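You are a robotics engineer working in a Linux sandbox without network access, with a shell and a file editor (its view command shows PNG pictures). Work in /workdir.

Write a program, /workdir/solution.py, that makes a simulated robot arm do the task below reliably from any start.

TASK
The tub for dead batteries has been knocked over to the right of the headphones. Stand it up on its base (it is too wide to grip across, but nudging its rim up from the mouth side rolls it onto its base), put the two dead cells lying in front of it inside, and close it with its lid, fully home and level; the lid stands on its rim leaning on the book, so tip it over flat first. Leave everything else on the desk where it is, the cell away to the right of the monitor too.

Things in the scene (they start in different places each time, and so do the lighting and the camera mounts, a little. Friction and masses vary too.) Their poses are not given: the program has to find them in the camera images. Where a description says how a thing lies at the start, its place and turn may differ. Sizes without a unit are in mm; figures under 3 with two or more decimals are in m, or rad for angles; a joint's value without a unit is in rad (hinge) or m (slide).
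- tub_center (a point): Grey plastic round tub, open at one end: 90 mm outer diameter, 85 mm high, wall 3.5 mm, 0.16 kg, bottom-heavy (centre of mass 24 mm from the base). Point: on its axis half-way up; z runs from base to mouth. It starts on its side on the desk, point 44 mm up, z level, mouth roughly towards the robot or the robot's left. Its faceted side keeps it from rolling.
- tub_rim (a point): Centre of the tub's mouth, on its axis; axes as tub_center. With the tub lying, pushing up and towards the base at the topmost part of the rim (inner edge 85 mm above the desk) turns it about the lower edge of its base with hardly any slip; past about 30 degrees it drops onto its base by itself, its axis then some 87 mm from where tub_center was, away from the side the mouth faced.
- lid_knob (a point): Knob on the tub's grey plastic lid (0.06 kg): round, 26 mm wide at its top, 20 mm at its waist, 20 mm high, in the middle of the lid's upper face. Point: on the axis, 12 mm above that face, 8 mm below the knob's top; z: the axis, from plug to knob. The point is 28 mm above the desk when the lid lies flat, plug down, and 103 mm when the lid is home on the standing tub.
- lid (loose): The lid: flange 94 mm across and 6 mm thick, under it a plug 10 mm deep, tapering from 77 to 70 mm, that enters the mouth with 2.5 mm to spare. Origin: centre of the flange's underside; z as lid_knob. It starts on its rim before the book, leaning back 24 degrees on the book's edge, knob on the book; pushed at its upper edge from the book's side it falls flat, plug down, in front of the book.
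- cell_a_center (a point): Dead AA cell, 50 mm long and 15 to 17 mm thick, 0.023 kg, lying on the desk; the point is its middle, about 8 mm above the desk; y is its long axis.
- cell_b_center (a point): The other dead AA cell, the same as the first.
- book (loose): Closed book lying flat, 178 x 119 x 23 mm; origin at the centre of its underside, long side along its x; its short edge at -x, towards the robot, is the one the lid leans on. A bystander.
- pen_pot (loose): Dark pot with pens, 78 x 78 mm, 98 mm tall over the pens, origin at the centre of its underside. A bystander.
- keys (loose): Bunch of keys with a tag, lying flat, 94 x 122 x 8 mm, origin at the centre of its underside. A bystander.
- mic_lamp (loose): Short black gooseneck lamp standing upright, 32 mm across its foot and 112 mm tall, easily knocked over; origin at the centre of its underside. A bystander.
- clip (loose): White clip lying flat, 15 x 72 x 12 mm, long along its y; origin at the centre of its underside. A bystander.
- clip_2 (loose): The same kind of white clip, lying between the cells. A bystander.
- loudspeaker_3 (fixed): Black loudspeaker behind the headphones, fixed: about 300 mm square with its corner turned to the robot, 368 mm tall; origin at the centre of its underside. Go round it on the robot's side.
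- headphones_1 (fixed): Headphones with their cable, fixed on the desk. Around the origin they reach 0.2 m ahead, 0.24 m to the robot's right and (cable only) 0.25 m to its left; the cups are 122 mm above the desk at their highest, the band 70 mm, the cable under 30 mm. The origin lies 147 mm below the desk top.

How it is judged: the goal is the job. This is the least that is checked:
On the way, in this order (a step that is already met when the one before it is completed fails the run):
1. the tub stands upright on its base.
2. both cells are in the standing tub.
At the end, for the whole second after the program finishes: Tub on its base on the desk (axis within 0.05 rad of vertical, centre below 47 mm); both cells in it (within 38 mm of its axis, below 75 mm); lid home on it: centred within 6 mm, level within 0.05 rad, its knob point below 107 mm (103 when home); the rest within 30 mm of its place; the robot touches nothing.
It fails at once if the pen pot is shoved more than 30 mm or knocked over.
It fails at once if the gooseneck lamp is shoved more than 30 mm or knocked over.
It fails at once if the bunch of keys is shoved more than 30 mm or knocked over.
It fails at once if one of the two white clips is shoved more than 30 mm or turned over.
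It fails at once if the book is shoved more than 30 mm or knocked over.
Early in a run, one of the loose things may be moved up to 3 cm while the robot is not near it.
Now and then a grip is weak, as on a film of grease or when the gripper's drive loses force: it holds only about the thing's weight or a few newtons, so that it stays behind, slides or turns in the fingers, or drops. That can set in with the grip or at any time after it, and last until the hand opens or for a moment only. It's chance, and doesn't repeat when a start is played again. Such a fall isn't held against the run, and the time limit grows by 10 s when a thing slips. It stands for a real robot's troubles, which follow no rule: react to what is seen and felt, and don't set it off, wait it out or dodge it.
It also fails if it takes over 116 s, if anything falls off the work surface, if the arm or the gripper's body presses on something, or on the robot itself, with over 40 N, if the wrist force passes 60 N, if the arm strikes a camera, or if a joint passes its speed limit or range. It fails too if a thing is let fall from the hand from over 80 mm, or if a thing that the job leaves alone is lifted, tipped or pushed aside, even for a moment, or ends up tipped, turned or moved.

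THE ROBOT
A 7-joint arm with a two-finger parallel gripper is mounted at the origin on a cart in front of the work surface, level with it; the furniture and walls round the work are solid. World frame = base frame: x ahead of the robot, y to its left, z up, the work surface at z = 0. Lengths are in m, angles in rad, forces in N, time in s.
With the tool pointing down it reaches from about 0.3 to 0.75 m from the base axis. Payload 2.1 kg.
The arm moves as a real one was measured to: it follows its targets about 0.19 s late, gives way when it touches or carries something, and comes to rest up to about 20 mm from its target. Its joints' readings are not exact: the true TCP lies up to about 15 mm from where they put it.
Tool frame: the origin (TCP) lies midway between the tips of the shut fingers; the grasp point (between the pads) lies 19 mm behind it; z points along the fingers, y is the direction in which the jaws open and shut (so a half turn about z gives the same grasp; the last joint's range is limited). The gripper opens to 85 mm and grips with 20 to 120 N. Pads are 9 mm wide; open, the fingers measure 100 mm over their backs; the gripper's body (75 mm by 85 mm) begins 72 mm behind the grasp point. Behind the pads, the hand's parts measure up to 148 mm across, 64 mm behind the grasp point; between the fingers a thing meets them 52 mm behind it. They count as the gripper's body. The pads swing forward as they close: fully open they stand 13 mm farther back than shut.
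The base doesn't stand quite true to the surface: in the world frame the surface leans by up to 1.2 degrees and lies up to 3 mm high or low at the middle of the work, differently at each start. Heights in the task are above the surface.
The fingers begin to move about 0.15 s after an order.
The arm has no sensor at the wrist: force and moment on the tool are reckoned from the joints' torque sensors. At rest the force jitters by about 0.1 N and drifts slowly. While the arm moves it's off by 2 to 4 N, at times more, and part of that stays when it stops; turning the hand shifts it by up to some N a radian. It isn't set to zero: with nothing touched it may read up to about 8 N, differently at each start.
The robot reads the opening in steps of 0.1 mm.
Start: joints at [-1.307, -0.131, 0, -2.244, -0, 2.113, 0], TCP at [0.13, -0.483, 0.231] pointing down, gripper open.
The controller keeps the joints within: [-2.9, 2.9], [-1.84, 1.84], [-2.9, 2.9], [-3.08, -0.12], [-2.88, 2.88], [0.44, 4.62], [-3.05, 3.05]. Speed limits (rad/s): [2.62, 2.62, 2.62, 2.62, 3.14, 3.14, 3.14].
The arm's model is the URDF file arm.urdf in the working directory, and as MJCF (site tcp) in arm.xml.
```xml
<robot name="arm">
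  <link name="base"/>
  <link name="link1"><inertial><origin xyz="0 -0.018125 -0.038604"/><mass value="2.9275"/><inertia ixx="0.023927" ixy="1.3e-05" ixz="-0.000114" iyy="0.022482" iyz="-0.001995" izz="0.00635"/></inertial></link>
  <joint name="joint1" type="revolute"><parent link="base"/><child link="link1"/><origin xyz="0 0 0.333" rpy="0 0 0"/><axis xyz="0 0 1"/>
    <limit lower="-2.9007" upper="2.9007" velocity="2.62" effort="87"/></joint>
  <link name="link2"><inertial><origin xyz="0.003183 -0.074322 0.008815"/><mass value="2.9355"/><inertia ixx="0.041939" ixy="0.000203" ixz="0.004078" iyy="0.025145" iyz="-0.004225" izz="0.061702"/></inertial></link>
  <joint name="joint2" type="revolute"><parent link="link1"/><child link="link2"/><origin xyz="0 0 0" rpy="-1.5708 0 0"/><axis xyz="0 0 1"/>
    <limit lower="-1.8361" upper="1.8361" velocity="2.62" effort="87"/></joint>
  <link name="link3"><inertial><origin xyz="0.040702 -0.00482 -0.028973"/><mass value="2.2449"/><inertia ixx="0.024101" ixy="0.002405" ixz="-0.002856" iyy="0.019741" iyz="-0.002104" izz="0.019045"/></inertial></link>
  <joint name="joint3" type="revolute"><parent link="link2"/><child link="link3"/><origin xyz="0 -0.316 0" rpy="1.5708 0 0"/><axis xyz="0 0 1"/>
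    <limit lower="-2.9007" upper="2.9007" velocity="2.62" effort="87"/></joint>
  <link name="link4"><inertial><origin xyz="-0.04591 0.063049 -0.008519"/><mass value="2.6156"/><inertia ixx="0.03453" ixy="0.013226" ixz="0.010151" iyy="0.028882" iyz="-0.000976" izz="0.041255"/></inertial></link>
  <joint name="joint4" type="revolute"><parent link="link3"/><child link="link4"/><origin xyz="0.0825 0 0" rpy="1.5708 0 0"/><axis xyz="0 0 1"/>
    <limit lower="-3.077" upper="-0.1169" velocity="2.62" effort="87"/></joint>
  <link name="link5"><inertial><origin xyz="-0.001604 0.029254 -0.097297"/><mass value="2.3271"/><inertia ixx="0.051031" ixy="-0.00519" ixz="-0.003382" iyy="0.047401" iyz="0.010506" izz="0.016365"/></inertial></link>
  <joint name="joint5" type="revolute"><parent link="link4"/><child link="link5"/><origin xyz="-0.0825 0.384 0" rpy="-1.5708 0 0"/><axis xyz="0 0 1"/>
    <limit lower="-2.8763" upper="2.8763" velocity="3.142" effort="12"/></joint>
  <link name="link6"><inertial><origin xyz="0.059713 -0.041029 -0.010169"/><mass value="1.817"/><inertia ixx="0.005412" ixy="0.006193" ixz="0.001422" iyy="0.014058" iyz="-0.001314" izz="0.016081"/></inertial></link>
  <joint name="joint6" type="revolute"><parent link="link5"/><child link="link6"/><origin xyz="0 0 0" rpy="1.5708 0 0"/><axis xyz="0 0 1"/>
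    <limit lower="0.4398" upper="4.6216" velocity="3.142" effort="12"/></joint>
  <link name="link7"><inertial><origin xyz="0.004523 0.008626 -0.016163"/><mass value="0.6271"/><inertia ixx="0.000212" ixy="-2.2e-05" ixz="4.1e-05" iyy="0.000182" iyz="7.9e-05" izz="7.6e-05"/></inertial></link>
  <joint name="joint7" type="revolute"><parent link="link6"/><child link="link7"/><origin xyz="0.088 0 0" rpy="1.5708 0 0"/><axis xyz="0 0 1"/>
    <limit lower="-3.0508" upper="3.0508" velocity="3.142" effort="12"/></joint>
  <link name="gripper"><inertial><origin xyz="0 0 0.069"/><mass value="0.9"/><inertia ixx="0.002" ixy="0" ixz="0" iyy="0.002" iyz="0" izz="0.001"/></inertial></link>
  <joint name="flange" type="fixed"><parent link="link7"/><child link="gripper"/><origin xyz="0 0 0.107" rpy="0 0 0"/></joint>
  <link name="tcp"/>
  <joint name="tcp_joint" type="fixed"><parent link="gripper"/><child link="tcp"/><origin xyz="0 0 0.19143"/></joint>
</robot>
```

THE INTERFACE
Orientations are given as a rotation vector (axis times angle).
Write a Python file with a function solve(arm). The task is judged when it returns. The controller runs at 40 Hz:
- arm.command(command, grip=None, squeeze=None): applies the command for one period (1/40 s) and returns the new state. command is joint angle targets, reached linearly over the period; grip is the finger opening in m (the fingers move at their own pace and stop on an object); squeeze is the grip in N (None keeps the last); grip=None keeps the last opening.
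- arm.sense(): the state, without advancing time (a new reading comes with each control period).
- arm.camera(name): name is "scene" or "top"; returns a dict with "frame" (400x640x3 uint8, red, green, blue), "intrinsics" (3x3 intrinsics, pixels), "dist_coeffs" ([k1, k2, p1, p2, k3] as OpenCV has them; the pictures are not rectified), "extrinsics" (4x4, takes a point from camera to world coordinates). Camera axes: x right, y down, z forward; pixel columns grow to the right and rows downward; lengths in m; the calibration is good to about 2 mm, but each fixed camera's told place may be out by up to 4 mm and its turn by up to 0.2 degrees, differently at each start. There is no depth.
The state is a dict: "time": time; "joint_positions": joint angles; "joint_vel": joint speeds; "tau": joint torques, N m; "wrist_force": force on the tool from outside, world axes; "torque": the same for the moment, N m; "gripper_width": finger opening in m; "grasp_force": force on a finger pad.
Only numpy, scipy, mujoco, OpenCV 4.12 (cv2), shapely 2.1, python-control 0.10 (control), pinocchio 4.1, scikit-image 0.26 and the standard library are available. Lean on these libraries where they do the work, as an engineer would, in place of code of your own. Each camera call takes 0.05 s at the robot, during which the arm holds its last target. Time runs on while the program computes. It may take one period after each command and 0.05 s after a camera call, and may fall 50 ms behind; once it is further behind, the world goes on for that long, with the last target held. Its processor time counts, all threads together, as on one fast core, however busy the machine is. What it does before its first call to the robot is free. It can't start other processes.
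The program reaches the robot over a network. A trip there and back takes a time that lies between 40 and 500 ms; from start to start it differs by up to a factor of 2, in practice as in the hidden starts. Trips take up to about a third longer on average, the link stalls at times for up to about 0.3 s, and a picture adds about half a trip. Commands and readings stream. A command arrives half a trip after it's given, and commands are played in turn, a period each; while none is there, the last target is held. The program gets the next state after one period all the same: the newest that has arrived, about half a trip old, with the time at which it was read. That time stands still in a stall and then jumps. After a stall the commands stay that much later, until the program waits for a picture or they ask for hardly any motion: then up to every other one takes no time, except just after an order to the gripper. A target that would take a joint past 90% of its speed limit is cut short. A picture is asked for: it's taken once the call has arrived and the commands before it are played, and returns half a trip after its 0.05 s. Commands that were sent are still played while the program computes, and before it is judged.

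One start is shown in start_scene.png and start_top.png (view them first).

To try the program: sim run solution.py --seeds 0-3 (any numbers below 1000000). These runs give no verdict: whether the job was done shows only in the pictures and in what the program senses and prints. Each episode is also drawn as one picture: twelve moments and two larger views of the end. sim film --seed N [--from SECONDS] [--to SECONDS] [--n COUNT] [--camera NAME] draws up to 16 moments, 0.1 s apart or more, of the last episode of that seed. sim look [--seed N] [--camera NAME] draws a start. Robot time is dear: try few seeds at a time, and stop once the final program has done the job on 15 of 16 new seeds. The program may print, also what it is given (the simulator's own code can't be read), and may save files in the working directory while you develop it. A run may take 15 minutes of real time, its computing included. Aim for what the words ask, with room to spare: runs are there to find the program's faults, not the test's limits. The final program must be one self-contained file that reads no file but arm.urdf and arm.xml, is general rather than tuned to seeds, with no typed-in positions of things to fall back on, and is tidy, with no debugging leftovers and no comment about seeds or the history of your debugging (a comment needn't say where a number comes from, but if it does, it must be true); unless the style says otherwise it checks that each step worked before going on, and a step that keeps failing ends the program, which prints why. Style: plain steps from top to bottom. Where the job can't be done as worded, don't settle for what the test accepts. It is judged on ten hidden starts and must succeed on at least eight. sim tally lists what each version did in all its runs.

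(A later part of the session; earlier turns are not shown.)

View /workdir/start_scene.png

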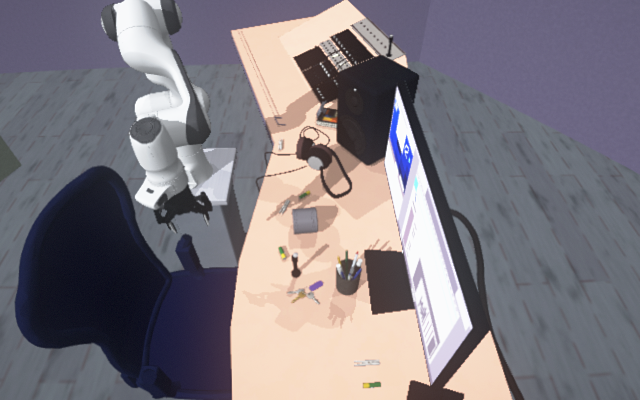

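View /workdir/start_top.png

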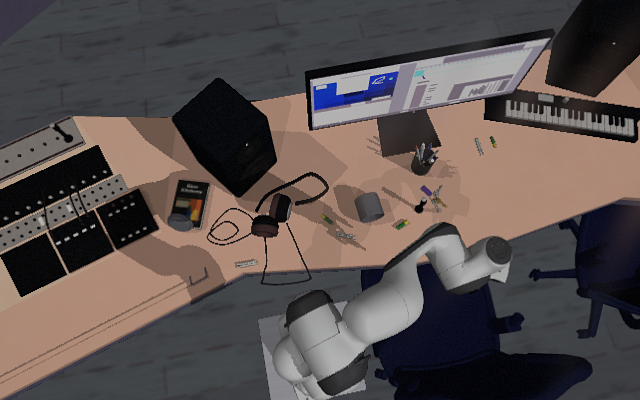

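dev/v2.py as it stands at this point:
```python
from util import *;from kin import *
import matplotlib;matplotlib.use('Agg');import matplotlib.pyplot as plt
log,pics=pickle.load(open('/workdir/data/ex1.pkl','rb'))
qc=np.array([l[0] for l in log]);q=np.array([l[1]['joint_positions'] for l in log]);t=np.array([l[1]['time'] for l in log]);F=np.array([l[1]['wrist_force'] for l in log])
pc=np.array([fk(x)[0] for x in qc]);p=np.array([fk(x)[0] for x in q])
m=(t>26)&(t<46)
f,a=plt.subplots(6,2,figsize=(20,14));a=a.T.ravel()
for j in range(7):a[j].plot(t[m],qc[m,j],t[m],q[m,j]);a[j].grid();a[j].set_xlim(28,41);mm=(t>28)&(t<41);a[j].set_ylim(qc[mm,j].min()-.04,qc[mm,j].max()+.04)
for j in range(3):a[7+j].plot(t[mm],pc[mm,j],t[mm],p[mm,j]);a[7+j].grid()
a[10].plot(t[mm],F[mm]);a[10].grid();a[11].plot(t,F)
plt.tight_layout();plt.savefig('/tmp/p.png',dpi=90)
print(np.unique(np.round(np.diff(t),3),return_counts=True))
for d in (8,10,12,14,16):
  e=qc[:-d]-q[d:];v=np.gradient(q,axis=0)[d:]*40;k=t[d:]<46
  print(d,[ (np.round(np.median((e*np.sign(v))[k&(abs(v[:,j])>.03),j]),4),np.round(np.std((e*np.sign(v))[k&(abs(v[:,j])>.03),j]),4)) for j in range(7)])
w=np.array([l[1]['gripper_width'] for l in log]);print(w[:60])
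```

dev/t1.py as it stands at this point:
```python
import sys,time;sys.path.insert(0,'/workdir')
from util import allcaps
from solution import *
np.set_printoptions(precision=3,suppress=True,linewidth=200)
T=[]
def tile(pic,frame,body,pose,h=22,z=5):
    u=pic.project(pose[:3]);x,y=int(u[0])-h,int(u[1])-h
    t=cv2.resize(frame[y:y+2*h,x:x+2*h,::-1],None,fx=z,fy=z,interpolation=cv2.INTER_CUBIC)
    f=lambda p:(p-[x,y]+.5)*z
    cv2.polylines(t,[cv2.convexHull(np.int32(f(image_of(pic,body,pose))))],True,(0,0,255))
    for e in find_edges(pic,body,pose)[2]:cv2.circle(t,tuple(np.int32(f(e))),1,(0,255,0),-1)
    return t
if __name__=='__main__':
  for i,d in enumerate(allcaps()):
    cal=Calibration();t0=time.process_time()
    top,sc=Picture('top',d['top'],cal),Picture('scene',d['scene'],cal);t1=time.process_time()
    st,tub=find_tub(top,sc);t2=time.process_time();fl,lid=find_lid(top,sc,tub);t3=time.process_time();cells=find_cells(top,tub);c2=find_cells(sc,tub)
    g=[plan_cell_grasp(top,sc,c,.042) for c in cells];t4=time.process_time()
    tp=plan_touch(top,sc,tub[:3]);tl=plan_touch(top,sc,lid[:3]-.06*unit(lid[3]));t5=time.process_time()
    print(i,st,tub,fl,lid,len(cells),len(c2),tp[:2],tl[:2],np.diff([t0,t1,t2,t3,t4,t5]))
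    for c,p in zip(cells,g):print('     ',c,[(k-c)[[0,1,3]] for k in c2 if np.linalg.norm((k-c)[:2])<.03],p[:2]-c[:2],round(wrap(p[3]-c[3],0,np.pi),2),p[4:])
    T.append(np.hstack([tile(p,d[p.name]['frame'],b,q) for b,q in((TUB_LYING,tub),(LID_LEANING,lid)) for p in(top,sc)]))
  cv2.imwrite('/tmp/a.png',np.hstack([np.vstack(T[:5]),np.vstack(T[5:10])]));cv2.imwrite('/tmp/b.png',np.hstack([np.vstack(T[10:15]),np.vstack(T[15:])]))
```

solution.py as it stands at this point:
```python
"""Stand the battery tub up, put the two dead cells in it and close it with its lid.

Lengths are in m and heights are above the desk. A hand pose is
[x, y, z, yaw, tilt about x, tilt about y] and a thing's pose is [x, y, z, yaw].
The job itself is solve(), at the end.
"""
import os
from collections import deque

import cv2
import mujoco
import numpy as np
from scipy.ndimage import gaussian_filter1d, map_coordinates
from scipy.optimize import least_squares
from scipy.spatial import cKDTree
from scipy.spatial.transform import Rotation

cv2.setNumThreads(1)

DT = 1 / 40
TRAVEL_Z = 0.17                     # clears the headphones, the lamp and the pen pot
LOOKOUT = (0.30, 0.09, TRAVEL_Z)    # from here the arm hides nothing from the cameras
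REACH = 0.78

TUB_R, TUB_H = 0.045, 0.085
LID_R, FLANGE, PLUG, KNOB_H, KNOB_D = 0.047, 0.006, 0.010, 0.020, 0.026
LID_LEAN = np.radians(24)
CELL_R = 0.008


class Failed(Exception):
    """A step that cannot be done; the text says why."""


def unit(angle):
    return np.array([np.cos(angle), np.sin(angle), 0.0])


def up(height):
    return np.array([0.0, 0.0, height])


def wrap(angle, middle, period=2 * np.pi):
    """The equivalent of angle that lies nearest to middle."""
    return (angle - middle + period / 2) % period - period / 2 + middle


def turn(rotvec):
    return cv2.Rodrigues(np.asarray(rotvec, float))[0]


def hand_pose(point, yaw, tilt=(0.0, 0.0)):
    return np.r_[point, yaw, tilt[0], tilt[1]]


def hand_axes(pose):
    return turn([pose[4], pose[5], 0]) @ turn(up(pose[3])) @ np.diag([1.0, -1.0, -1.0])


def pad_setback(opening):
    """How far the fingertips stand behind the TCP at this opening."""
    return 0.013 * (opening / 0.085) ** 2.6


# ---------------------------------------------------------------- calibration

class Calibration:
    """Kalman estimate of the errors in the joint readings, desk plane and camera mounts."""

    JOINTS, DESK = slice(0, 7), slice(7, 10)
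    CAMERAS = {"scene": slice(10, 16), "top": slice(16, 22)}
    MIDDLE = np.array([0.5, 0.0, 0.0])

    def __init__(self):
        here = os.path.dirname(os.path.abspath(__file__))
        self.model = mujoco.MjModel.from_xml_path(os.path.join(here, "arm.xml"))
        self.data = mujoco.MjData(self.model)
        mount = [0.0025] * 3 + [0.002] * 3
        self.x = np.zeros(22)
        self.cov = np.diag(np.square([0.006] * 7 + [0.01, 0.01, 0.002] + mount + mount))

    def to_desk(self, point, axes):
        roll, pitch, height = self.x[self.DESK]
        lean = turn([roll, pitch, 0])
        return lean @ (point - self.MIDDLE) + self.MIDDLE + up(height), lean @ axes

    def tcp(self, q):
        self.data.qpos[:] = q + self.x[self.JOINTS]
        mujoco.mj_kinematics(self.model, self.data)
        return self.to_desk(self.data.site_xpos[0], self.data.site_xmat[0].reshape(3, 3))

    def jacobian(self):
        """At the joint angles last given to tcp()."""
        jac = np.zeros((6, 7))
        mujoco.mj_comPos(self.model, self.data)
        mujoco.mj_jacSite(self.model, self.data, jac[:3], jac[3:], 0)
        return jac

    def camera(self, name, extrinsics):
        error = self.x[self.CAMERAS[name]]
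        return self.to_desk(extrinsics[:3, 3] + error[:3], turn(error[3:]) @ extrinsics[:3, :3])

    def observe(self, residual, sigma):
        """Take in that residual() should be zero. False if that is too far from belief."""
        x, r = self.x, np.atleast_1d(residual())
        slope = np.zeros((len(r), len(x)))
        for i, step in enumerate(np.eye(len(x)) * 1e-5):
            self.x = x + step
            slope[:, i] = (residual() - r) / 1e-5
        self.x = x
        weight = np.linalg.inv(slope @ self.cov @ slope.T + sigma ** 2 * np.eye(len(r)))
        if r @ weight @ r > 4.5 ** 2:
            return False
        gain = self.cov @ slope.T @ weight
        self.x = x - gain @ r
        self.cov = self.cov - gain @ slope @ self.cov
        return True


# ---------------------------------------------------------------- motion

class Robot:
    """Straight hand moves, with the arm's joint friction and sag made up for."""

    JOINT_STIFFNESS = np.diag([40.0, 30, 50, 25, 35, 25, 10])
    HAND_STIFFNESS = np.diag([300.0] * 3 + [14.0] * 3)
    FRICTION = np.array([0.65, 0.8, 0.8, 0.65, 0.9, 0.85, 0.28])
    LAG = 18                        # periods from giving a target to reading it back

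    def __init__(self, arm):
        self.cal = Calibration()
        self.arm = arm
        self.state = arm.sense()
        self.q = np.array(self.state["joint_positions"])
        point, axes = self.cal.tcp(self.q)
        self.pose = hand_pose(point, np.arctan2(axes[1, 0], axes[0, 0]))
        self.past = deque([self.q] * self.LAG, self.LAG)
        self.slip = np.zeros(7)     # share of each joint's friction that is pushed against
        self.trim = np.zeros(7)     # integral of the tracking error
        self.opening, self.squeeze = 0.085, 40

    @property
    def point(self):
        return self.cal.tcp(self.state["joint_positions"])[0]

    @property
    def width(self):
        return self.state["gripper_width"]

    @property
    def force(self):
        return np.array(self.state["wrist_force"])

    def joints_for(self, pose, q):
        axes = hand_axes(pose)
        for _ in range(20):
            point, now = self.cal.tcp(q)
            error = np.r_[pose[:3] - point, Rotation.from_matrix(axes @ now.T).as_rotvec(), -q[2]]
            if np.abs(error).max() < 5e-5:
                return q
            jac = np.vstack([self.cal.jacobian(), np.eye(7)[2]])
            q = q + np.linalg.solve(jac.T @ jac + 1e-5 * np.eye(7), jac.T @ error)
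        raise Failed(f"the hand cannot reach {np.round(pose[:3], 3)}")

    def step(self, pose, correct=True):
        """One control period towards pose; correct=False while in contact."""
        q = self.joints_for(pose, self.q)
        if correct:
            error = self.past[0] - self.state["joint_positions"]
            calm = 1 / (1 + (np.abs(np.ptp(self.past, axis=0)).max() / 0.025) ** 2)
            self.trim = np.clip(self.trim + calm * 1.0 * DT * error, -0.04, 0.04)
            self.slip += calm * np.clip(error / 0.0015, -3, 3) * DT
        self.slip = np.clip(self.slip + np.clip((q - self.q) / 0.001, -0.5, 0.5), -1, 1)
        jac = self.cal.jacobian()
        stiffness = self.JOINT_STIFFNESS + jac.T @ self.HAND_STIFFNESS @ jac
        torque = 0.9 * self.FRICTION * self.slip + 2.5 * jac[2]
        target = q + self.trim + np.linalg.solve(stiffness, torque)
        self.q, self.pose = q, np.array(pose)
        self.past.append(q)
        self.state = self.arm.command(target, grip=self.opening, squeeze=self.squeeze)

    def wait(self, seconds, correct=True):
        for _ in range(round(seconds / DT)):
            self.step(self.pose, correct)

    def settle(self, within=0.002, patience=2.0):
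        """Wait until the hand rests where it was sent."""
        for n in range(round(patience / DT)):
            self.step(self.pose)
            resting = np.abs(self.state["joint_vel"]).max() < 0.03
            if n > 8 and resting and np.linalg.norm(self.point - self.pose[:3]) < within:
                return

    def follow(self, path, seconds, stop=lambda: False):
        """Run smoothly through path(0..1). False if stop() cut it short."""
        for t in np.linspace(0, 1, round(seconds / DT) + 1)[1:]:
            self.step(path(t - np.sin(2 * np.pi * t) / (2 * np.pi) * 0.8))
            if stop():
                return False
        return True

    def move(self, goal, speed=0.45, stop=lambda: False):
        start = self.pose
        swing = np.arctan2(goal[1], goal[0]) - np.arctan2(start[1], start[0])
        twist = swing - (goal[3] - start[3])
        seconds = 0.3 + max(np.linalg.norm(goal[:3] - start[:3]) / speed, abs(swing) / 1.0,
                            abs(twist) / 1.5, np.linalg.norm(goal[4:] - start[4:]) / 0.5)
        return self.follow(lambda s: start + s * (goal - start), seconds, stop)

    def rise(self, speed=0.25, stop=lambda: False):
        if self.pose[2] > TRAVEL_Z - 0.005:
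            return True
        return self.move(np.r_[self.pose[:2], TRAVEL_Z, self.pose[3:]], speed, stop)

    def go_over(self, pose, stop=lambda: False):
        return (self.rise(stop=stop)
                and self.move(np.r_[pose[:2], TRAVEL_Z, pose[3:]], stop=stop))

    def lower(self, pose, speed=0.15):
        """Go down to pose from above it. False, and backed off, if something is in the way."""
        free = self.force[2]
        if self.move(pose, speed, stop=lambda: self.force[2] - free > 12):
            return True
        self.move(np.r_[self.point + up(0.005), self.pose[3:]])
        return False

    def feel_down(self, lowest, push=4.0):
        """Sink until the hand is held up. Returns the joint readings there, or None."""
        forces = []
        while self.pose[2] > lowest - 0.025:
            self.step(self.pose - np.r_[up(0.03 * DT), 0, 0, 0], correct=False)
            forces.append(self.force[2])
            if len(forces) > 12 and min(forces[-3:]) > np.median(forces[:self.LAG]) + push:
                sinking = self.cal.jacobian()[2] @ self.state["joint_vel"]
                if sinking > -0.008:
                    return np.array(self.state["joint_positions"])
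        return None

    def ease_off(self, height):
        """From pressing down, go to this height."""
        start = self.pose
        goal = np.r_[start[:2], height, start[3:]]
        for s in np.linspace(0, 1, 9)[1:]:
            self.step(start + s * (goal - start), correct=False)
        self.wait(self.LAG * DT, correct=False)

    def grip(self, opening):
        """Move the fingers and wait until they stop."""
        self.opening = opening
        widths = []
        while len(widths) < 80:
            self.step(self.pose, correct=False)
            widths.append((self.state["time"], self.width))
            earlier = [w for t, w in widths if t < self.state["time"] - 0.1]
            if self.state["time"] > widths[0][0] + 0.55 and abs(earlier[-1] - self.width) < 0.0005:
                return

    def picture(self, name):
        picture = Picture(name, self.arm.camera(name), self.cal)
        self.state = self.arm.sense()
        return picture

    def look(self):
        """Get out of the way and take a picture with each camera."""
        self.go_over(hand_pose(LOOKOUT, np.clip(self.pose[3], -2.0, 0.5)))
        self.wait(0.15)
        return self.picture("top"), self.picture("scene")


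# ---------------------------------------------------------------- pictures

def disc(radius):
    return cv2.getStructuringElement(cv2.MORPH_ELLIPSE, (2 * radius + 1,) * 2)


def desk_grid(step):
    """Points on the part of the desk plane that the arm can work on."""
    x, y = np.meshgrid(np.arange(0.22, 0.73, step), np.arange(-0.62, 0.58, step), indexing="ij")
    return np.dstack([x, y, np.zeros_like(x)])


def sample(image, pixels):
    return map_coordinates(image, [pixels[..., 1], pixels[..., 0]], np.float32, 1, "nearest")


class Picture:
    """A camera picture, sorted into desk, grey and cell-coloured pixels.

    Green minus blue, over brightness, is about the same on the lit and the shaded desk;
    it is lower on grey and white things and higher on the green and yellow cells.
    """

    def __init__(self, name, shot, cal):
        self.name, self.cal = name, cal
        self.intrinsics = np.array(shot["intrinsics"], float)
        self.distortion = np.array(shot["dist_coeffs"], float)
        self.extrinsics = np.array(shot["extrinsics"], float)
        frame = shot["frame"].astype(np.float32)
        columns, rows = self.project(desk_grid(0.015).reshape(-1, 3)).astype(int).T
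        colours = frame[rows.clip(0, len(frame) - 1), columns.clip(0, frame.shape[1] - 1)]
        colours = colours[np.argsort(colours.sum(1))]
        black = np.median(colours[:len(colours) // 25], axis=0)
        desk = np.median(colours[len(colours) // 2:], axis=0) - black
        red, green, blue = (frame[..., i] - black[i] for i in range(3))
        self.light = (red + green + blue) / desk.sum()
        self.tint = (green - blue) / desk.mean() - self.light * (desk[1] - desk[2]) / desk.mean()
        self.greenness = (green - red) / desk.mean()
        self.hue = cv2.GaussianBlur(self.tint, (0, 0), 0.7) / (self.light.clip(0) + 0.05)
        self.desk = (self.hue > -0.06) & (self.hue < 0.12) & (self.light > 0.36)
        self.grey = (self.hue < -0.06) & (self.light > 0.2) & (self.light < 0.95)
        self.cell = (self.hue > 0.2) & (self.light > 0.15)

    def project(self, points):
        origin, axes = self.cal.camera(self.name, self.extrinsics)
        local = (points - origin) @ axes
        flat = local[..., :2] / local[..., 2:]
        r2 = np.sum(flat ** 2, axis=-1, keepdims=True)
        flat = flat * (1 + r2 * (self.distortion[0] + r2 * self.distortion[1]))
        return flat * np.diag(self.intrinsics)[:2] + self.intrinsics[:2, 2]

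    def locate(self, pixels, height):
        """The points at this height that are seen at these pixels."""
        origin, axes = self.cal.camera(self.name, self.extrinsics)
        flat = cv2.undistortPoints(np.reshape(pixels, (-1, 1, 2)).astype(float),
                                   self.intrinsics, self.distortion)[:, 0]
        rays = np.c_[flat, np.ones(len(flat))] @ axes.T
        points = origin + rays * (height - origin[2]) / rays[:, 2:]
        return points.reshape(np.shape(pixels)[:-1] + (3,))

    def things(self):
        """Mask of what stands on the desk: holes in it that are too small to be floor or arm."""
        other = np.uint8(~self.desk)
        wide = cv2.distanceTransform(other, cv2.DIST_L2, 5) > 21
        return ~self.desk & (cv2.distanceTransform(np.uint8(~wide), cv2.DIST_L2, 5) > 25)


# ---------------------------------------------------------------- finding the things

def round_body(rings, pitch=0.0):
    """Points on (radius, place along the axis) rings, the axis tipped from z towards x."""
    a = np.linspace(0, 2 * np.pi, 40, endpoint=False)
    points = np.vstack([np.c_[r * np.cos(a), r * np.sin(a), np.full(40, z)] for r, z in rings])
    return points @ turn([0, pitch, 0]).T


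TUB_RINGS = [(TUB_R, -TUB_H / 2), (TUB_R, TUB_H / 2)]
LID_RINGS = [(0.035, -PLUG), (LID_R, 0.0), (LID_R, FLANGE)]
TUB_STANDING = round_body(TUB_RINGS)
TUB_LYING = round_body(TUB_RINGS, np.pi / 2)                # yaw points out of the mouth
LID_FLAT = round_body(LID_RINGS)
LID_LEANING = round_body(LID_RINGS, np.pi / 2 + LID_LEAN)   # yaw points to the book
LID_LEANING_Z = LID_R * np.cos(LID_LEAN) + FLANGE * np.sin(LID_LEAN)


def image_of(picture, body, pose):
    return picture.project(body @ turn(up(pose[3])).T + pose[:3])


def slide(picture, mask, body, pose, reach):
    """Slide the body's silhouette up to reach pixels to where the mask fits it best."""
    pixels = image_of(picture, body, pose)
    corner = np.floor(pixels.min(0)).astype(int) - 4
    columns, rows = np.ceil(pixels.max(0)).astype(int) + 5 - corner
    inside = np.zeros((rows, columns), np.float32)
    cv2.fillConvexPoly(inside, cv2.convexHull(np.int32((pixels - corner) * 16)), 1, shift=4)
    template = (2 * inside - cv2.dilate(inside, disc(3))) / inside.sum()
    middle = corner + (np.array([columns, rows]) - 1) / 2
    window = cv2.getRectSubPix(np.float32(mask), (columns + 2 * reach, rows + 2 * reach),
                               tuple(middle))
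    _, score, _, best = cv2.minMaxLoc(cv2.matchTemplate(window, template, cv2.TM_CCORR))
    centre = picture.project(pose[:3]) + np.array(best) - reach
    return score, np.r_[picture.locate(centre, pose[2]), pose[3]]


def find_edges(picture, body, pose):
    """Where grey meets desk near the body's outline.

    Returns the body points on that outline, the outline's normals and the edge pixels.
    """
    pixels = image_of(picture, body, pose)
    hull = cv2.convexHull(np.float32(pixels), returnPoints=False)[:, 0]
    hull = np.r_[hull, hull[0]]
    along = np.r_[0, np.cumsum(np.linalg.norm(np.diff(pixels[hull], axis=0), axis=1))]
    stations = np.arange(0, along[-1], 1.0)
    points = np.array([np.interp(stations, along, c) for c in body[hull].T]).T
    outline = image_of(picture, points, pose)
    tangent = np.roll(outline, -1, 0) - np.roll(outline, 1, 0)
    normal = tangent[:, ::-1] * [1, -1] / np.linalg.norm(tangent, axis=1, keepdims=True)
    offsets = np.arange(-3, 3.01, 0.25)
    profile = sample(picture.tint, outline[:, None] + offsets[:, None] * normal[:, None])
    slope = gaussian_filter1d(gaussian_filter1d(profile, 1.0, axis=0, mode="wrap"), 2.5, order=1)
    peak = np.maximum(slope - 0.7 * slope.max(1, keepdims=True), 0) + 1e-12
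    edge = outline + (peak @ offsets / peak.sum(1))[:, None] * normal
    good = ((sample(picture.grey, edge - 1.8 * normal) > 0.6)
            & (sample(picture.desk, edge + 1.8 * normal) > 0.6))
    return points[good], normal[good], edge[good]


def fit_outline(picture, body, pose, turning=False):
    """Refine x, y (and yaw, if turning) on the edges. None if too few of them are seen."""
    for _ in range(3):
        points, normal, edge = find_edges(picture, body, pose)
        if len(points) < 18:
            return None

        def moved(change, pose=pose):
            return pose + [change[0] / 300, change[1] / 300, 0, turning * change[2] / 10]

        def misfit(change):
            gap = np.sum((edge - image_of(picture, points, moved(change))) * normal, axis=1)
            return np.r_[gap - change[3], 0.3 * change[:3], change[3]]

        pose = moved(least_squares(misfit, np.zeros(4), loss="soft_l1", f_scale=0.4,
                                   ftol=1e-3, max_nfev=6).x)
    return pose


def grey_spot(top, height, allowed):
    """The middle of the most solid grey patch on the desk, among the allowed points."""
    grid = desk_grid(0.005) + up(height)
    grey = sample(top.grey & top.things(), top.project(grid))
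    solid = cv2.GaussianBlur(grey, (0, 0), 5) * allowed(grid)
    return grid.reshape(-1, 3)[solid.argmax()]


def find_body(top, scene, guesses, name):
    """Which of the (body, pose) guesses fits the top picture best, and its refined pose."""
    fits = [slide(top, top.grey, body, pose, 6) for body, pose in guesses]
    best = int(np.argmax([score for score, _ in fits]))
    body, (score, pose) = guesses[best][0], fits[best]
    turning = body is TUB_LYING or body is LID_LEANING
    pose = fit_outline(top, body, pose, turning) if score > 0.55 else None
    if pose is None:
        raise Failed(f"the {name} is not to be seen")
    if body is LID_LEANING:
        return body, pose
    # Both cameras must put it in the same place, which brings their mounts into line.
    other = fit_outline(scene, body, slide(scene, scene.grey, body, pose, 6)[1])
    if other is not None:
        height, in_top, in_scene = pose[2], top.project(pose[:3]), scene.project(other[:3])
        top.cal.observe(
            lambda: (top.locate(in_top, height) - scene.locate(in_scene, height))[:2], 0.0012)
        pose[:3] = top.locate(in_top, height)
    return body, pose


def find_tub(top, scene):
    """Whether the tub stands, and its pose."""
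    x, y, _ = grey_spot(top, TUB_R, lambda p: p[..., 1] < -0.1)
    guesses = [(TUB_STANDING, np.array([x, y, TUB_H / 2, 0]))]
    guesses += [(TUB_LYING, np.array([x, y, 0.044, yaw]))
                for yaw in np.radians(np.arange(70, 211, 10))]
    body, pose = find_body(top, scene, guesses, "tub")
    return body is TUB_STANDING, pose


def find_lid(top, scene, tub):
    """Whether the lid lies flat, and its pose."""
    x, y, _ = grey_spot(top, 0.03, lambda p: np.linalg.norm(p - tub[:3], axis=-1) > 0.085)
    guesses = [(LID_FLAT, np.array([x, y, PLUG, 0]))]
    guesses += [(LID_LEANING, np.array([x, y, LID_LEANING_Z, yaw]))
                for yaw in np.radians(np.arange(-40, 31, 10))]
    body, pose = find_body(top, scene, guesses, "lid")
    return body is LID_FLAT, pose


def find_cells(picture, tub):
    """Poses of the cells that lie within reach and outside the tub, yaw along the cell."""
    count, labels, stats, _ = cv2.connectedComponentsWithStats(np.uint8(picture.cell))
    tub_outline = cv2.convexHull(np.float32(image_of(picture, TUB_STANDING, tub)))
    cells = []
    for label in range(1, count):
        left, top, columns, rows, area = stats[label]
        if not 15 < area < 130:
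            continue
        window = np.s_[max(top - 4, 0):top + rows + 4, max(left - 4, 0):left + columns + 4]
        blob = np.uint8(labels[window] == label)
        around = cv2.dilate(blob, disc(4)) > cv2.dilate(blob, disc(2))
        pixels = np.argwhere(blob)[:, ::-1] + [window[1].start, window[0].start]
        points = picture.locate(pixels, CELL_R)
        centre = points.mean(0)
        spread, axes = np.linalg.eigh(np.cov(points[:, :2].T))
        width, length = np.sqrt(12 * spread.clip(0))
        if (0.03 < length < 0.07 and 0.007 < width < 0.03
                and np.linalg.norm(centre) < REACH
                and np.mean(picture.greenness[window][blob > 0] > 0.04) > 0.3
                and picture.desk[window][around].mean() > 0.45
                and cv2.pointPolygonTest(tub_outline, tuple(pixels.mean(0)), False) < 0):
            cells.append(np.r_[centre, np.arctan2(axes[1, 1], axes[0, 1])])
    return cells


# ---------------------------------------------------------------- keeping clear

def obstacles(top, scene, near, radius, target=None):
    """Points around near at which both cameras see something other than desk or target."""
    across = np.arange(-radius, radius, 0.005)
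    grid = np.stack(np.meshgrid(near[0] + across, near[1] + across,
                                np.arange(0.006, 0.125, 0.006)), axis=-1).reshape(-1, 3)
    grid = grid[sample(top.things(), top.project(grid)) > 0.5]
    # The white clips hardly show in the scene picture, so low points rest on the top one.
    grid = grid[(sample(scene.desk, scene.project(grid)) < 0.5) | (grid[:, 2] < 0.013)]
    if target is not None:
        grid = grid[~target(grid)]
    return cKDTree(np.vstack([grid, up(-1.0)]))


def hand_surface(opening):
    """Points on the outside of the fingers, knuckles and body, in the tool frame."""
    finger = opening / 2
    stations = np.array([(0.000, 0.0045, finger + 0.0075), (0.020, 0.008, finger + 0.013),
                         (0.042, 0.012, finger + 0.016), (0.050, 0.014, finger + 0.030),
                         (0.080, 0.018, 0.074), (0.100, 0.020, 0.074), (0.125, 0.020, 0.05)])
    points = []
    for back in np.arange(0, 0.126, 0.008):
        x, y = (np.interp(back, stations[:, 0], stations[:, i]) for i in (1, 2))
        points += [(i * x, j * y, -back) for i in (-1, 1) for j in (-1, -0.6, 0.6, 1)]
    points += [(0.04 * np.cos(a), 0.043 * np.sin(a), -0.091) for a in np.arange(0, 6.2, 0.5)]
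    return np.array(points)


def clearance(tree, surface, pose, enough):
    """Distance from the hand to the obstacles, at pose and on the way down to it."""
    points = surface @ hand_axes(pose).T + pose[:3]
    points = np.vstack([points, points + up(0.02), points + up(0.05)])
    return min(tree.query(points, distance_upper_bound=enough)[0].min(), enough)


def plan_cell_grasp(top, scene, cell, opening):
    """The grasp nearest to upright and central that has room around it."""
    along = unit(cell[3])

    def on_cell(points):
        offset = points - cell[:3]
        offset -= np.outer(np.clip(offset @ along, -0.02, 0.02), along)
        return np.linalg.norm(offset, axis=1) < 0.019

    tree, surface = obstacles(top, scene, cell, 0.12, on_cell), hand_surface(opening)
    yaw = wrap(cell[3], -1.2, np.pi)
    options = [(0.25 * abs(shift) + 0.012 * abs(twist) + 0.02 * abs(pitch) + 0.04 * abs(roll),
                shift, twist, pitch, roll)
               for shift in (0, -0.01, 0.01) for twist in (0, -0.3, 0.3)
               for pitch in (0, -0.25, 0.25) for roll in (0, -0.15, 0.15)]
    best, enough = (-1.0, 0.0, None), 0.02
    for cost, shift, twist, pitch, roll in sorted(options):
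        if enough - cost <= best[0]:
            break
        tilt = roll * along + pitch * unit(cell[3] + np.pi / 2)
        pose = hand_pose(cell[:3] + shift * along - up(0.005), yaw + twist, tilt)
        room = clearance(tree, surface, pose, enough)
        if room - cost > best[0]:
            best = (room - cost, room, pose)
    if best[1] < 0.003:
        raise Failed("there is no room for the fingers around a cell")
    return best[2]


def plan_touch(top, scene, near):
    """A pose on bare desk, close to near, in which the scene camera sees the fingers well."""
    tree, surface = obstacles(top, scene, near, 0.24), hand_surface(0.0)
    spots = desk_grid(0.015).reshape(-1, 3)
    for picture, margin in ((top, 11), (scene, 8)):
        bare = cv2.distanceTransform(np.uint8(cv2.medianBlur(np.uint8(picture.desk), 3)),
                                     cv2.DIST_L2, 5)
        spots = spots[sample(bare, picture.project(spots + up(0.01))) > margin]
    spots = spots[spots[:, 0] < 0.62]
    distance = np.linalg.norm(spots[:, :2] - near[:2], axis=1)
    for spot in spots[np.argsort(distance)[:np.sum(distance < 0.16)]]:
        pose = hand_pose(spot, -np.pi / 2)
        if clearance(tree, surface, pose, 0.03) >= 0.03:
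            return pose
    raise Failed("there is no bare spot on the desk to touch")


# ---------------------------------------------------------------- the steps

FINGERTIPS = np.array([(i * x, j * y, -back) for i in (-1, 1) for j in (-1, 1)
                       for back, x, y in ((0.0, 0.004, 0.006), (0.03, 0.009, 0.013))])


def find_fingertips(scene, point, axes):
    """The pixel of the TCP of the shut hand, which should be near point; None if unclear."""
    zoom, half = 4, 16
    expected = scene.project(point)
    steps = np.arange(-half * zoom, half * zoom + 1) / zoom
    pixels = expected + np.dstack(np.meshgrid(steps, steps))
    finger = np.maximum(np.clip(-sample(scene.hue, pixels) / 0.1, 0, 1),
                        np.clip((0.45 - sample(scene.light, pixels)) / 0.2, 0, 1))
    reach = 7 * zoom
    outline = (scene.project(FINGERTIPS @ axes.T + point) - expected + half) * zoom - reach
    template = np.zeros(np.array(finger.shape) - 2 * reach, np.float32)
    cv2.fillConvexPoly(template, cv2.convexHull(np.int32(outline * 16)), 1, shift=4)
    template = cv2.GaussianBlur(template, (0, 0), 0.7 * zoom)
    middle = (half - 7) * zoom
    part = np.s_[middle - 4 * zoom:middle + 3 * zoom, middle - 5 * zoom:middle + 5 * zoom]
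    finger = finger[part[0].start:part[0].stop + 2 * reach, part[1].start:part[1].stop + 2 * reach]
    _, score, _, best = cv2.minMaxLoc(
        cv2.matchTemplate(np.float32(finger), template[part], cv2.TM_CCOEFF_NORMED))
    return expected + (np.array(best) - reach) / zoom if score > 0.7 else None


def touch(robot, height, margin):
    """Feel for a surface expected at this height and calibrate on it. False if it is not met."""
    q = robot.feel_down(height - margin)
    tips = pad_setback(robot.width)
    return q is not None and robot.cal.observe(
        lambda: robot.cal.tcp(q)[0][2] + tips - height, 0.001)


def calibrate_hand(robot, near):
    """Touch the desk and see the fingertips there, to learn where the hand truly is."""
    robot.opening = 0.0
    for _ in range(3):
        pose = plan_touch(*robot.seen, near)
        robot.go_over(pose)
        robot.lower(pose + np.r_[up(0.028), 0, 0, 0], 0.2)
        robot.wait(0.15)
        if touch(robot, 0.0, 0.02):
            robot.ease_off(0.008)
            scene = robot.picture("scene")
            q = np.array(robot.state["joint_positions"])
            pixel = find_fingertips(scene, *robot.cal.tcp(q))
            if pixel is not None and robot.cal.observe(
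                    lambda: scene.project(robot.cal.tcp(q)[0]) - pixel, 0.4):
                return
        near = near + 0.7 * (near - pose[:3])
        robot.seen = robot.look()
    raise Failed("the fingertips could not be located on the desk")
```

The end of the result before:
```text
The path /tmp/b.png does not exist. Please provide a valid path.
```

```bash
cd /workdir/dev; wc -l ../solution.py; cat > t2.py <<'E'
from t1 import *
import matplotlib;matplotlib.use('Agg');import matplotlib.pyplot as plt
f,a=plt.subplots(4,3,figsize=(20,14));C=allcaps()
for k,i in enumerate((0,9,12,18)):
    d=C[i];cal=Calibration();top,sc=Picture('top',d['top'],cal),Picture('scene',d['scene'],cal);st,tub=find_tub(top,sc);cells=find_cells(top,tub);print(tub,cells)
    P=obstacles(top,sc,np.array([.45,-.22]),.3).data[:-1];P=P[np.argsort(P[:,2])]
    a[k,0].scatter(-P[:,1],P[:,0],c=P[:,2],s=6,cmap='turbo');a[k,0].set_aspect(1)
    for c in cells:a[k,0].plot(-c[1],c[0],'r+')
    a[k,1].imshow((top.desk*1+top.grey*2+top.cell*3+top.things()*4)[130:290,140:470],cmap='tab10',interpolation='none');a[k,2].imshow((sc.desk*1+sc.grey*2+sc.cell*3)[90:300,220:400],cmap='tab10',interpolation='none')
plt.tight_layout();plt.savefig('/tmp/p.png',dpi=90)
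E
python t2.py
```

View /tmp/p.png

```text
628 ../solution.py
[ 0.487 -0.291  0.042  0.   ] [array([ 0.455, -0.159,  0.008,  0.787]), array([ 0.292, -0.341,  0.008,  1.996])]
[ 0.469 -0.419  0.044  1.887] [array([ 0.418, -0.117,  0.008,  1.868]), array([ 0.317, -0.364,  0.008,  3.019])]
[ 0.459 -0.205  0.044  2.256] [array([ 0.403, -0.137,  0.008,  0.915]), array([ 0.366, -0.346,  0.008,  1.025])]
[ 0.546 -0.296  0.044  1.973] [array([ 0.487, -0.187,  0.008, -2.739]), array([ 0.4  , -0.351,  0.008,  2.107])]
```

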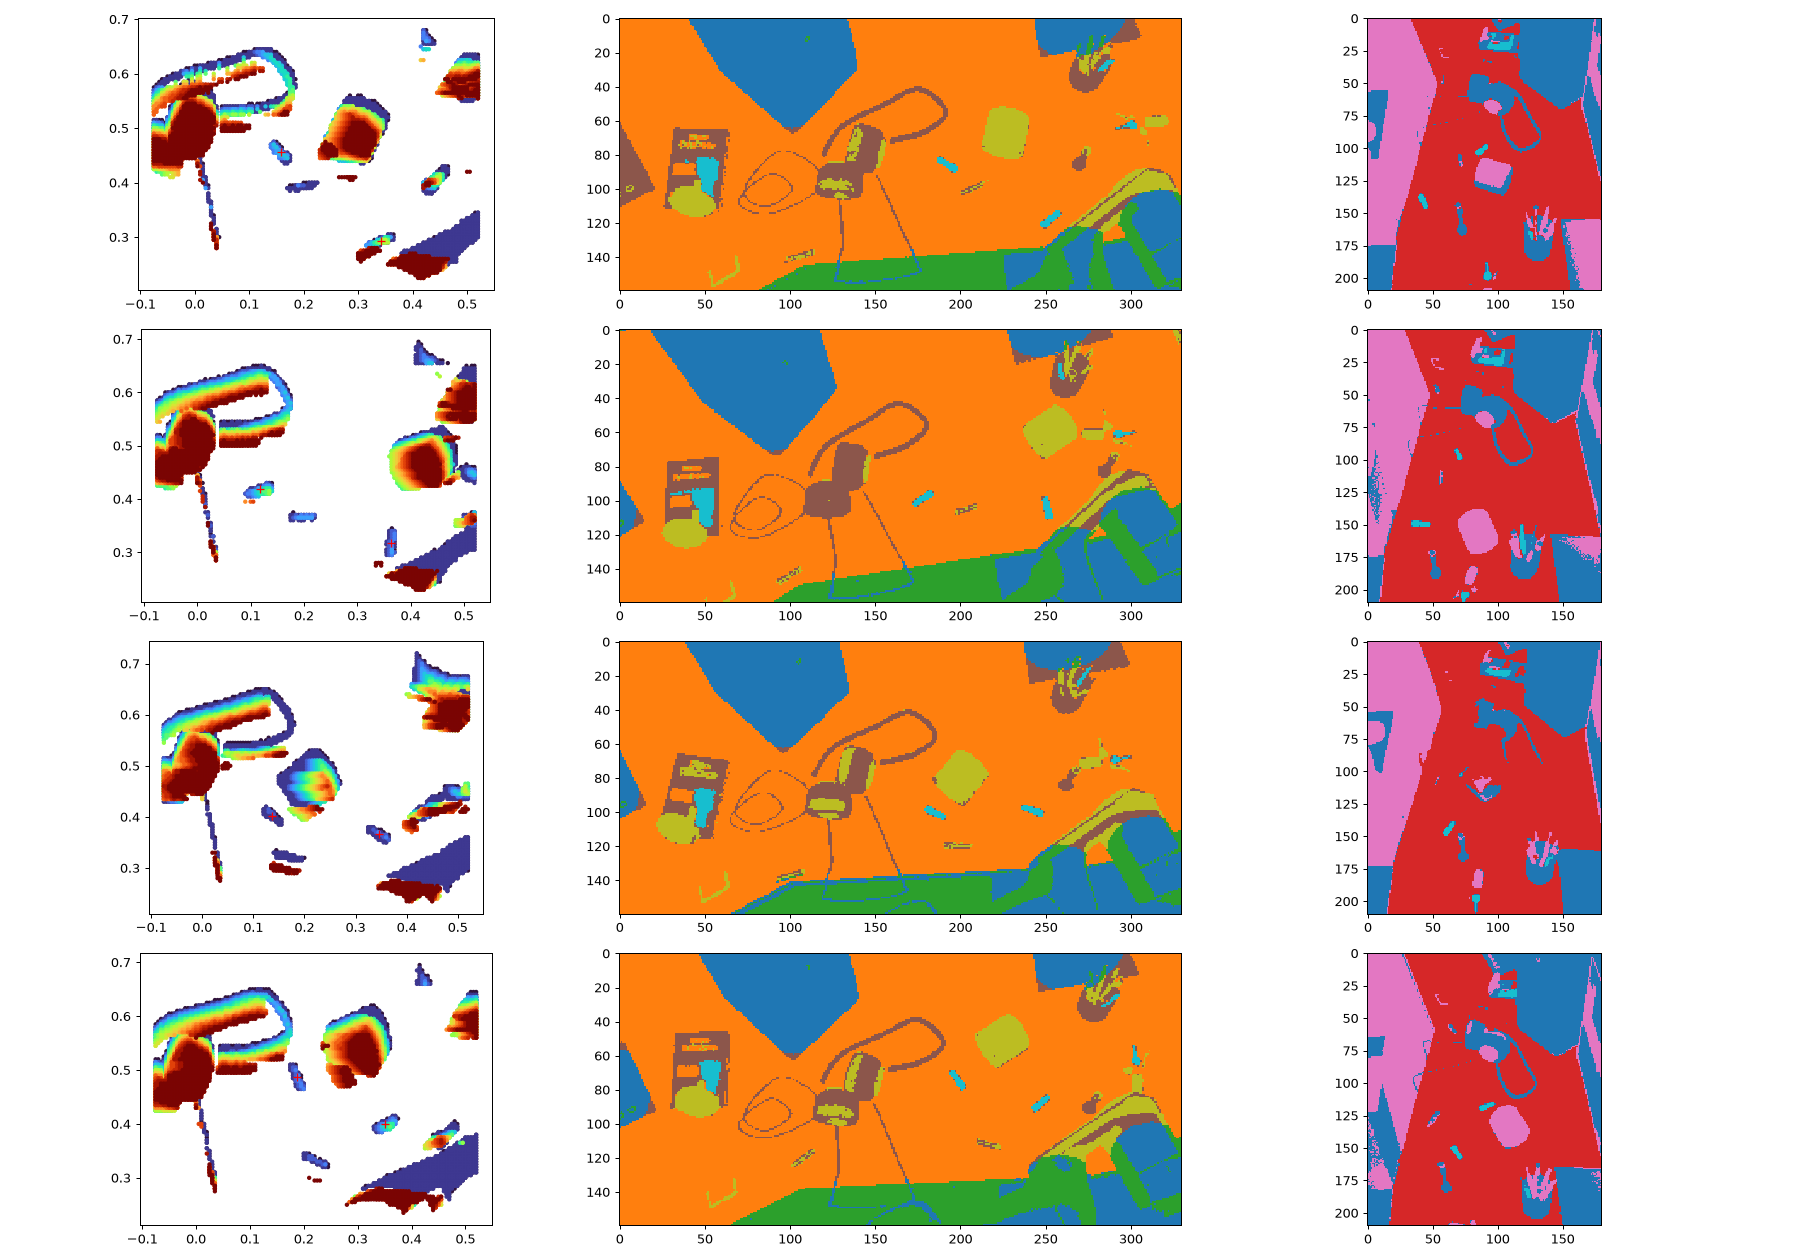

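```bash
cd /workdir; cat > dev/ed.py <<'E'
def rep(*pairs,f='/workdir/solution.py'):
    s=open(f).read()
    for a,b in zip(pairs[::2],pairs[1::2]):
        assert s.count(a)==1,(s.count(a),a)
        s=s.replace(a,b)
    open(f,'w').write(s)
def between(a,b,new,f='/workdir/solution.py'):
    s=open(f).read();i=s.index(a);j=s.index(b,i) if b else len(s)
    open(f,'w').write(s[:i]+new+s[j:])
E
cd dev; python - <<'E'
from ed import *
rep('import gaussian_filter1d, map_coordinates','import gaussian_filter1d, label, map_coordinates',
'''        self.tint = (green - blue) / desk.mean() - self.light * (desk[1] - desk[2]) / desk.mean()
''','''        self.warmth = (green - blue) / desk.mean()
        self.tint = self.warmth - self.light * (desk[1] - desk[2]) / desk.mean()
''',
'''        self.desk = (self.hue > -0.06) & (self.hue < 0.12) & (self.light > 0.36)
        self.grey = (self.hue < -0.06) &''','''        neutral = self.hue < self.GREY_HUE[name]
        self.desk = ~neutral & (self.hue < 0.12) & (self.light > 0.36)
        self.grey = neutral &''',
'''    def __init__(self, name, shot, cal):''','''    GREY_HUE = {"top": -0.06, "scene": -0.03}      # the scene camera shows the desk paler

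    def __init__(self, name, shot, cal):''',
'''    for label in range(1, count):
        left, top, columns, rows, area = stats[label]''','''    for index in range(1, count):
        left, top, columns, rows, area = stats[index]''','labels[window] == label','labels[window] == index',
'''    finger = np.maximum(np.clip(-sample(scene.hue, pixels) / 0.1, 0, 1),
                        np.clip((0.45 - sample(scene.light, pixels)) / 0.2, 0, 1))
''','''    finger = -sample(scene.warmth, pixels)
''')
between('def fit_outline','def grey_spot','''def fit_outline(picture, body, pose, turning=False):
    """Refine x, y (and yaw, if turning) on the edges. Also returns how many edge pixels agree."""
    for _ in range(3):
        points, normal, edge = find_edges(picture, body, pose)
        if len(points) < MIN_EDGES:
            return 0, pose

        def moved(change, pose=pose):
            return pose + [change[0] / 300, change[1] / 300, 0, turning * change[2] / 10]

        def misfit(change):
            gap = np.sum((edge - image_of(picture, points, moved(change))) * normal, axis=1)
            return np.r_[gap - change[3], 0.3 * change[:3], 2 * change[3]]

        fit = least_squares(misfit, np.zeros(4), loss="soft_l1", f_scale=0.4,
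                            ftol=1e-3, max_nfev=6)
        pose = moved(fit.x)
    return np.sum(np.abs(fit.fun[:len(points)]) < 0.5), pose


''')
between('def find_body','def find_cells','''def find_body(top, scene, spot, lies, name):
    """Which of the (body, height, yaws) ways to lie is seen at spot, and the pose."""
    fits = []
    for body, height, yaws in lies:
        score, pose = max((slide(top, top.grey, body, np.r_[spot[:2], height, yaw], 6)
                           for yaw in np.radians(yaws)), key=lambda fit: fit[0])
        if score > 0.5:
            in_top, pose = fit_outline(top, body, pose, turning=len(yaws) > 1)
            in_scene, other = fit_outline(scene, body, slide(scene, scene.grey, body, pose, 5)[1])
            if in_top >= MIN_EDGES:
                fits.append((in_top + in_scene, in_scene, body, pose, other))
    if not fits:
        raise Failed(f"the {name} is not to be seen")
    _, in_scene, body, pose, other = max(fits, key=lambda fit: fit[0])
    if in_scene > 1.5 * MIN_EDGES and body is not LID_LEANING:
        # Both cameras must put it in the same place, which brings their mounts into line.
        height, top_pixel, scene_pixel = pose[2], top.project(pose[:3]), scene.project(other[:3])
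        top.cal.observe(
            lambda: (top.locate(top_pixel, height) - scene.locate(scene_pixel, height))[:2], 0.0012)
        pose[:3] = top.locate(top_pixel, height)
    return body, pose


def find_tub(top, scene):
    """Whether the tub stands, and its pose."""
    spot = grey_spot(top, TUB_R, lambda p: p[..., 1] < -0.1)
    lies = [(TUB_STANDING, TUB_H / 2, [0]), (TUB_LYING, 0.044, range(70, 211, 10))]
    body, pose = find_body(top, scene, spot, lies, "tub")
    return body is TUB_STANDING, pose


def find_lid(top, scene, tub):
    """Whether the lid lies flat, and its pose."""
    spot = grey_spot(top, 0.03, lambda p: np.linalg.norm(p - tub[:3], axis=-1) > 0.085)
    lies = [(LID_FLAT, PLUG, [0]), (LID_LEANING, LID_LEANING_Z, range(-40, 31, 10))]
    body, pose = find_body(top, scene, spot, lies, "lid")
    return body is LID_FLAT, pose


''')
rep('''LID_LEAN)


def image_of''','''LID_LEAN)
MIN_EDGES = 18


def image_of''')
between('def obstacles','def hand_surface','''def obstacles(top, scene, near, radius, cell=None):
    """Points around near at which both cameras see something, other than the given cell."""
    things = np.uint8(top.things())
    if cell is not None:
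        ends = top.project(cell[:3] + np.outer([-0.022, 0.022], unit(cell[3])))
        cv2.line(things, *np.int32(ends * 16), 0, thickness=8, shift=4)
    across = np.arange(-radius, radius, 0.005)
    grid = np.stack(np.meshgrid(near[0] + across, near[1] + across,
                                np.arange(0.006, 0.125, 0.006)), axis=-1)
    filled = sample(things, top.project(grid)) > 0.5
    points = grid[filled]
    # The white clips hardly show in the scene picture, so low points rest on the top one.
    filled[filled] = ((sample(scene.desk & (scene.light > 0.5), scene.project(points)) < 0.5)
                      | (points[:, 2] < 0.013))
    pieces = label(filled, np.ones((3, 3, 3)))[0]
    standing = filled & np.isin(pieces, pieces[:, :, 0])
    return cKDTree(np.vstack([grid[standing], up(-1.0)]))


''')
between('''    along = unit(cell[3])

    def on_cell''','    yaw = wrap(cell[3], -1.2','''    along = unit(cell[3])
    tree, surface = obstacles(top, scene, cell, 0.12, cell), hand_surface(opening)
''')
E
sed -i 's/g=\[plan_cell_grasp(top,sc,c,.042) for c in cells\]/g=[plan_cell_grasp(top,sc,c,.042) for c in cells]/; s/,p\[4:\])$/,p[4:],round(clearance(obstacles(top,sc,c,.12,c),hand_surface(.042),p,.05),4))/' t1.py; python t1.py
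```

```text
Traceback (most recent call last):
  File "/workdir/dev/t1.py", line 19, in <module>
    tp=plan_touch(top,sc,tub[:3]);tl=plan_touch(top,sc,lid[:3]-.06*unit(lid[3]));t5=time.process_time()
  File "/workdir/solution.py", line 576, in plan_touch
    raise Failed("there is no bare spot on the desk to touch")
solution.Failed: there is no bare spot on the desk to touch
```

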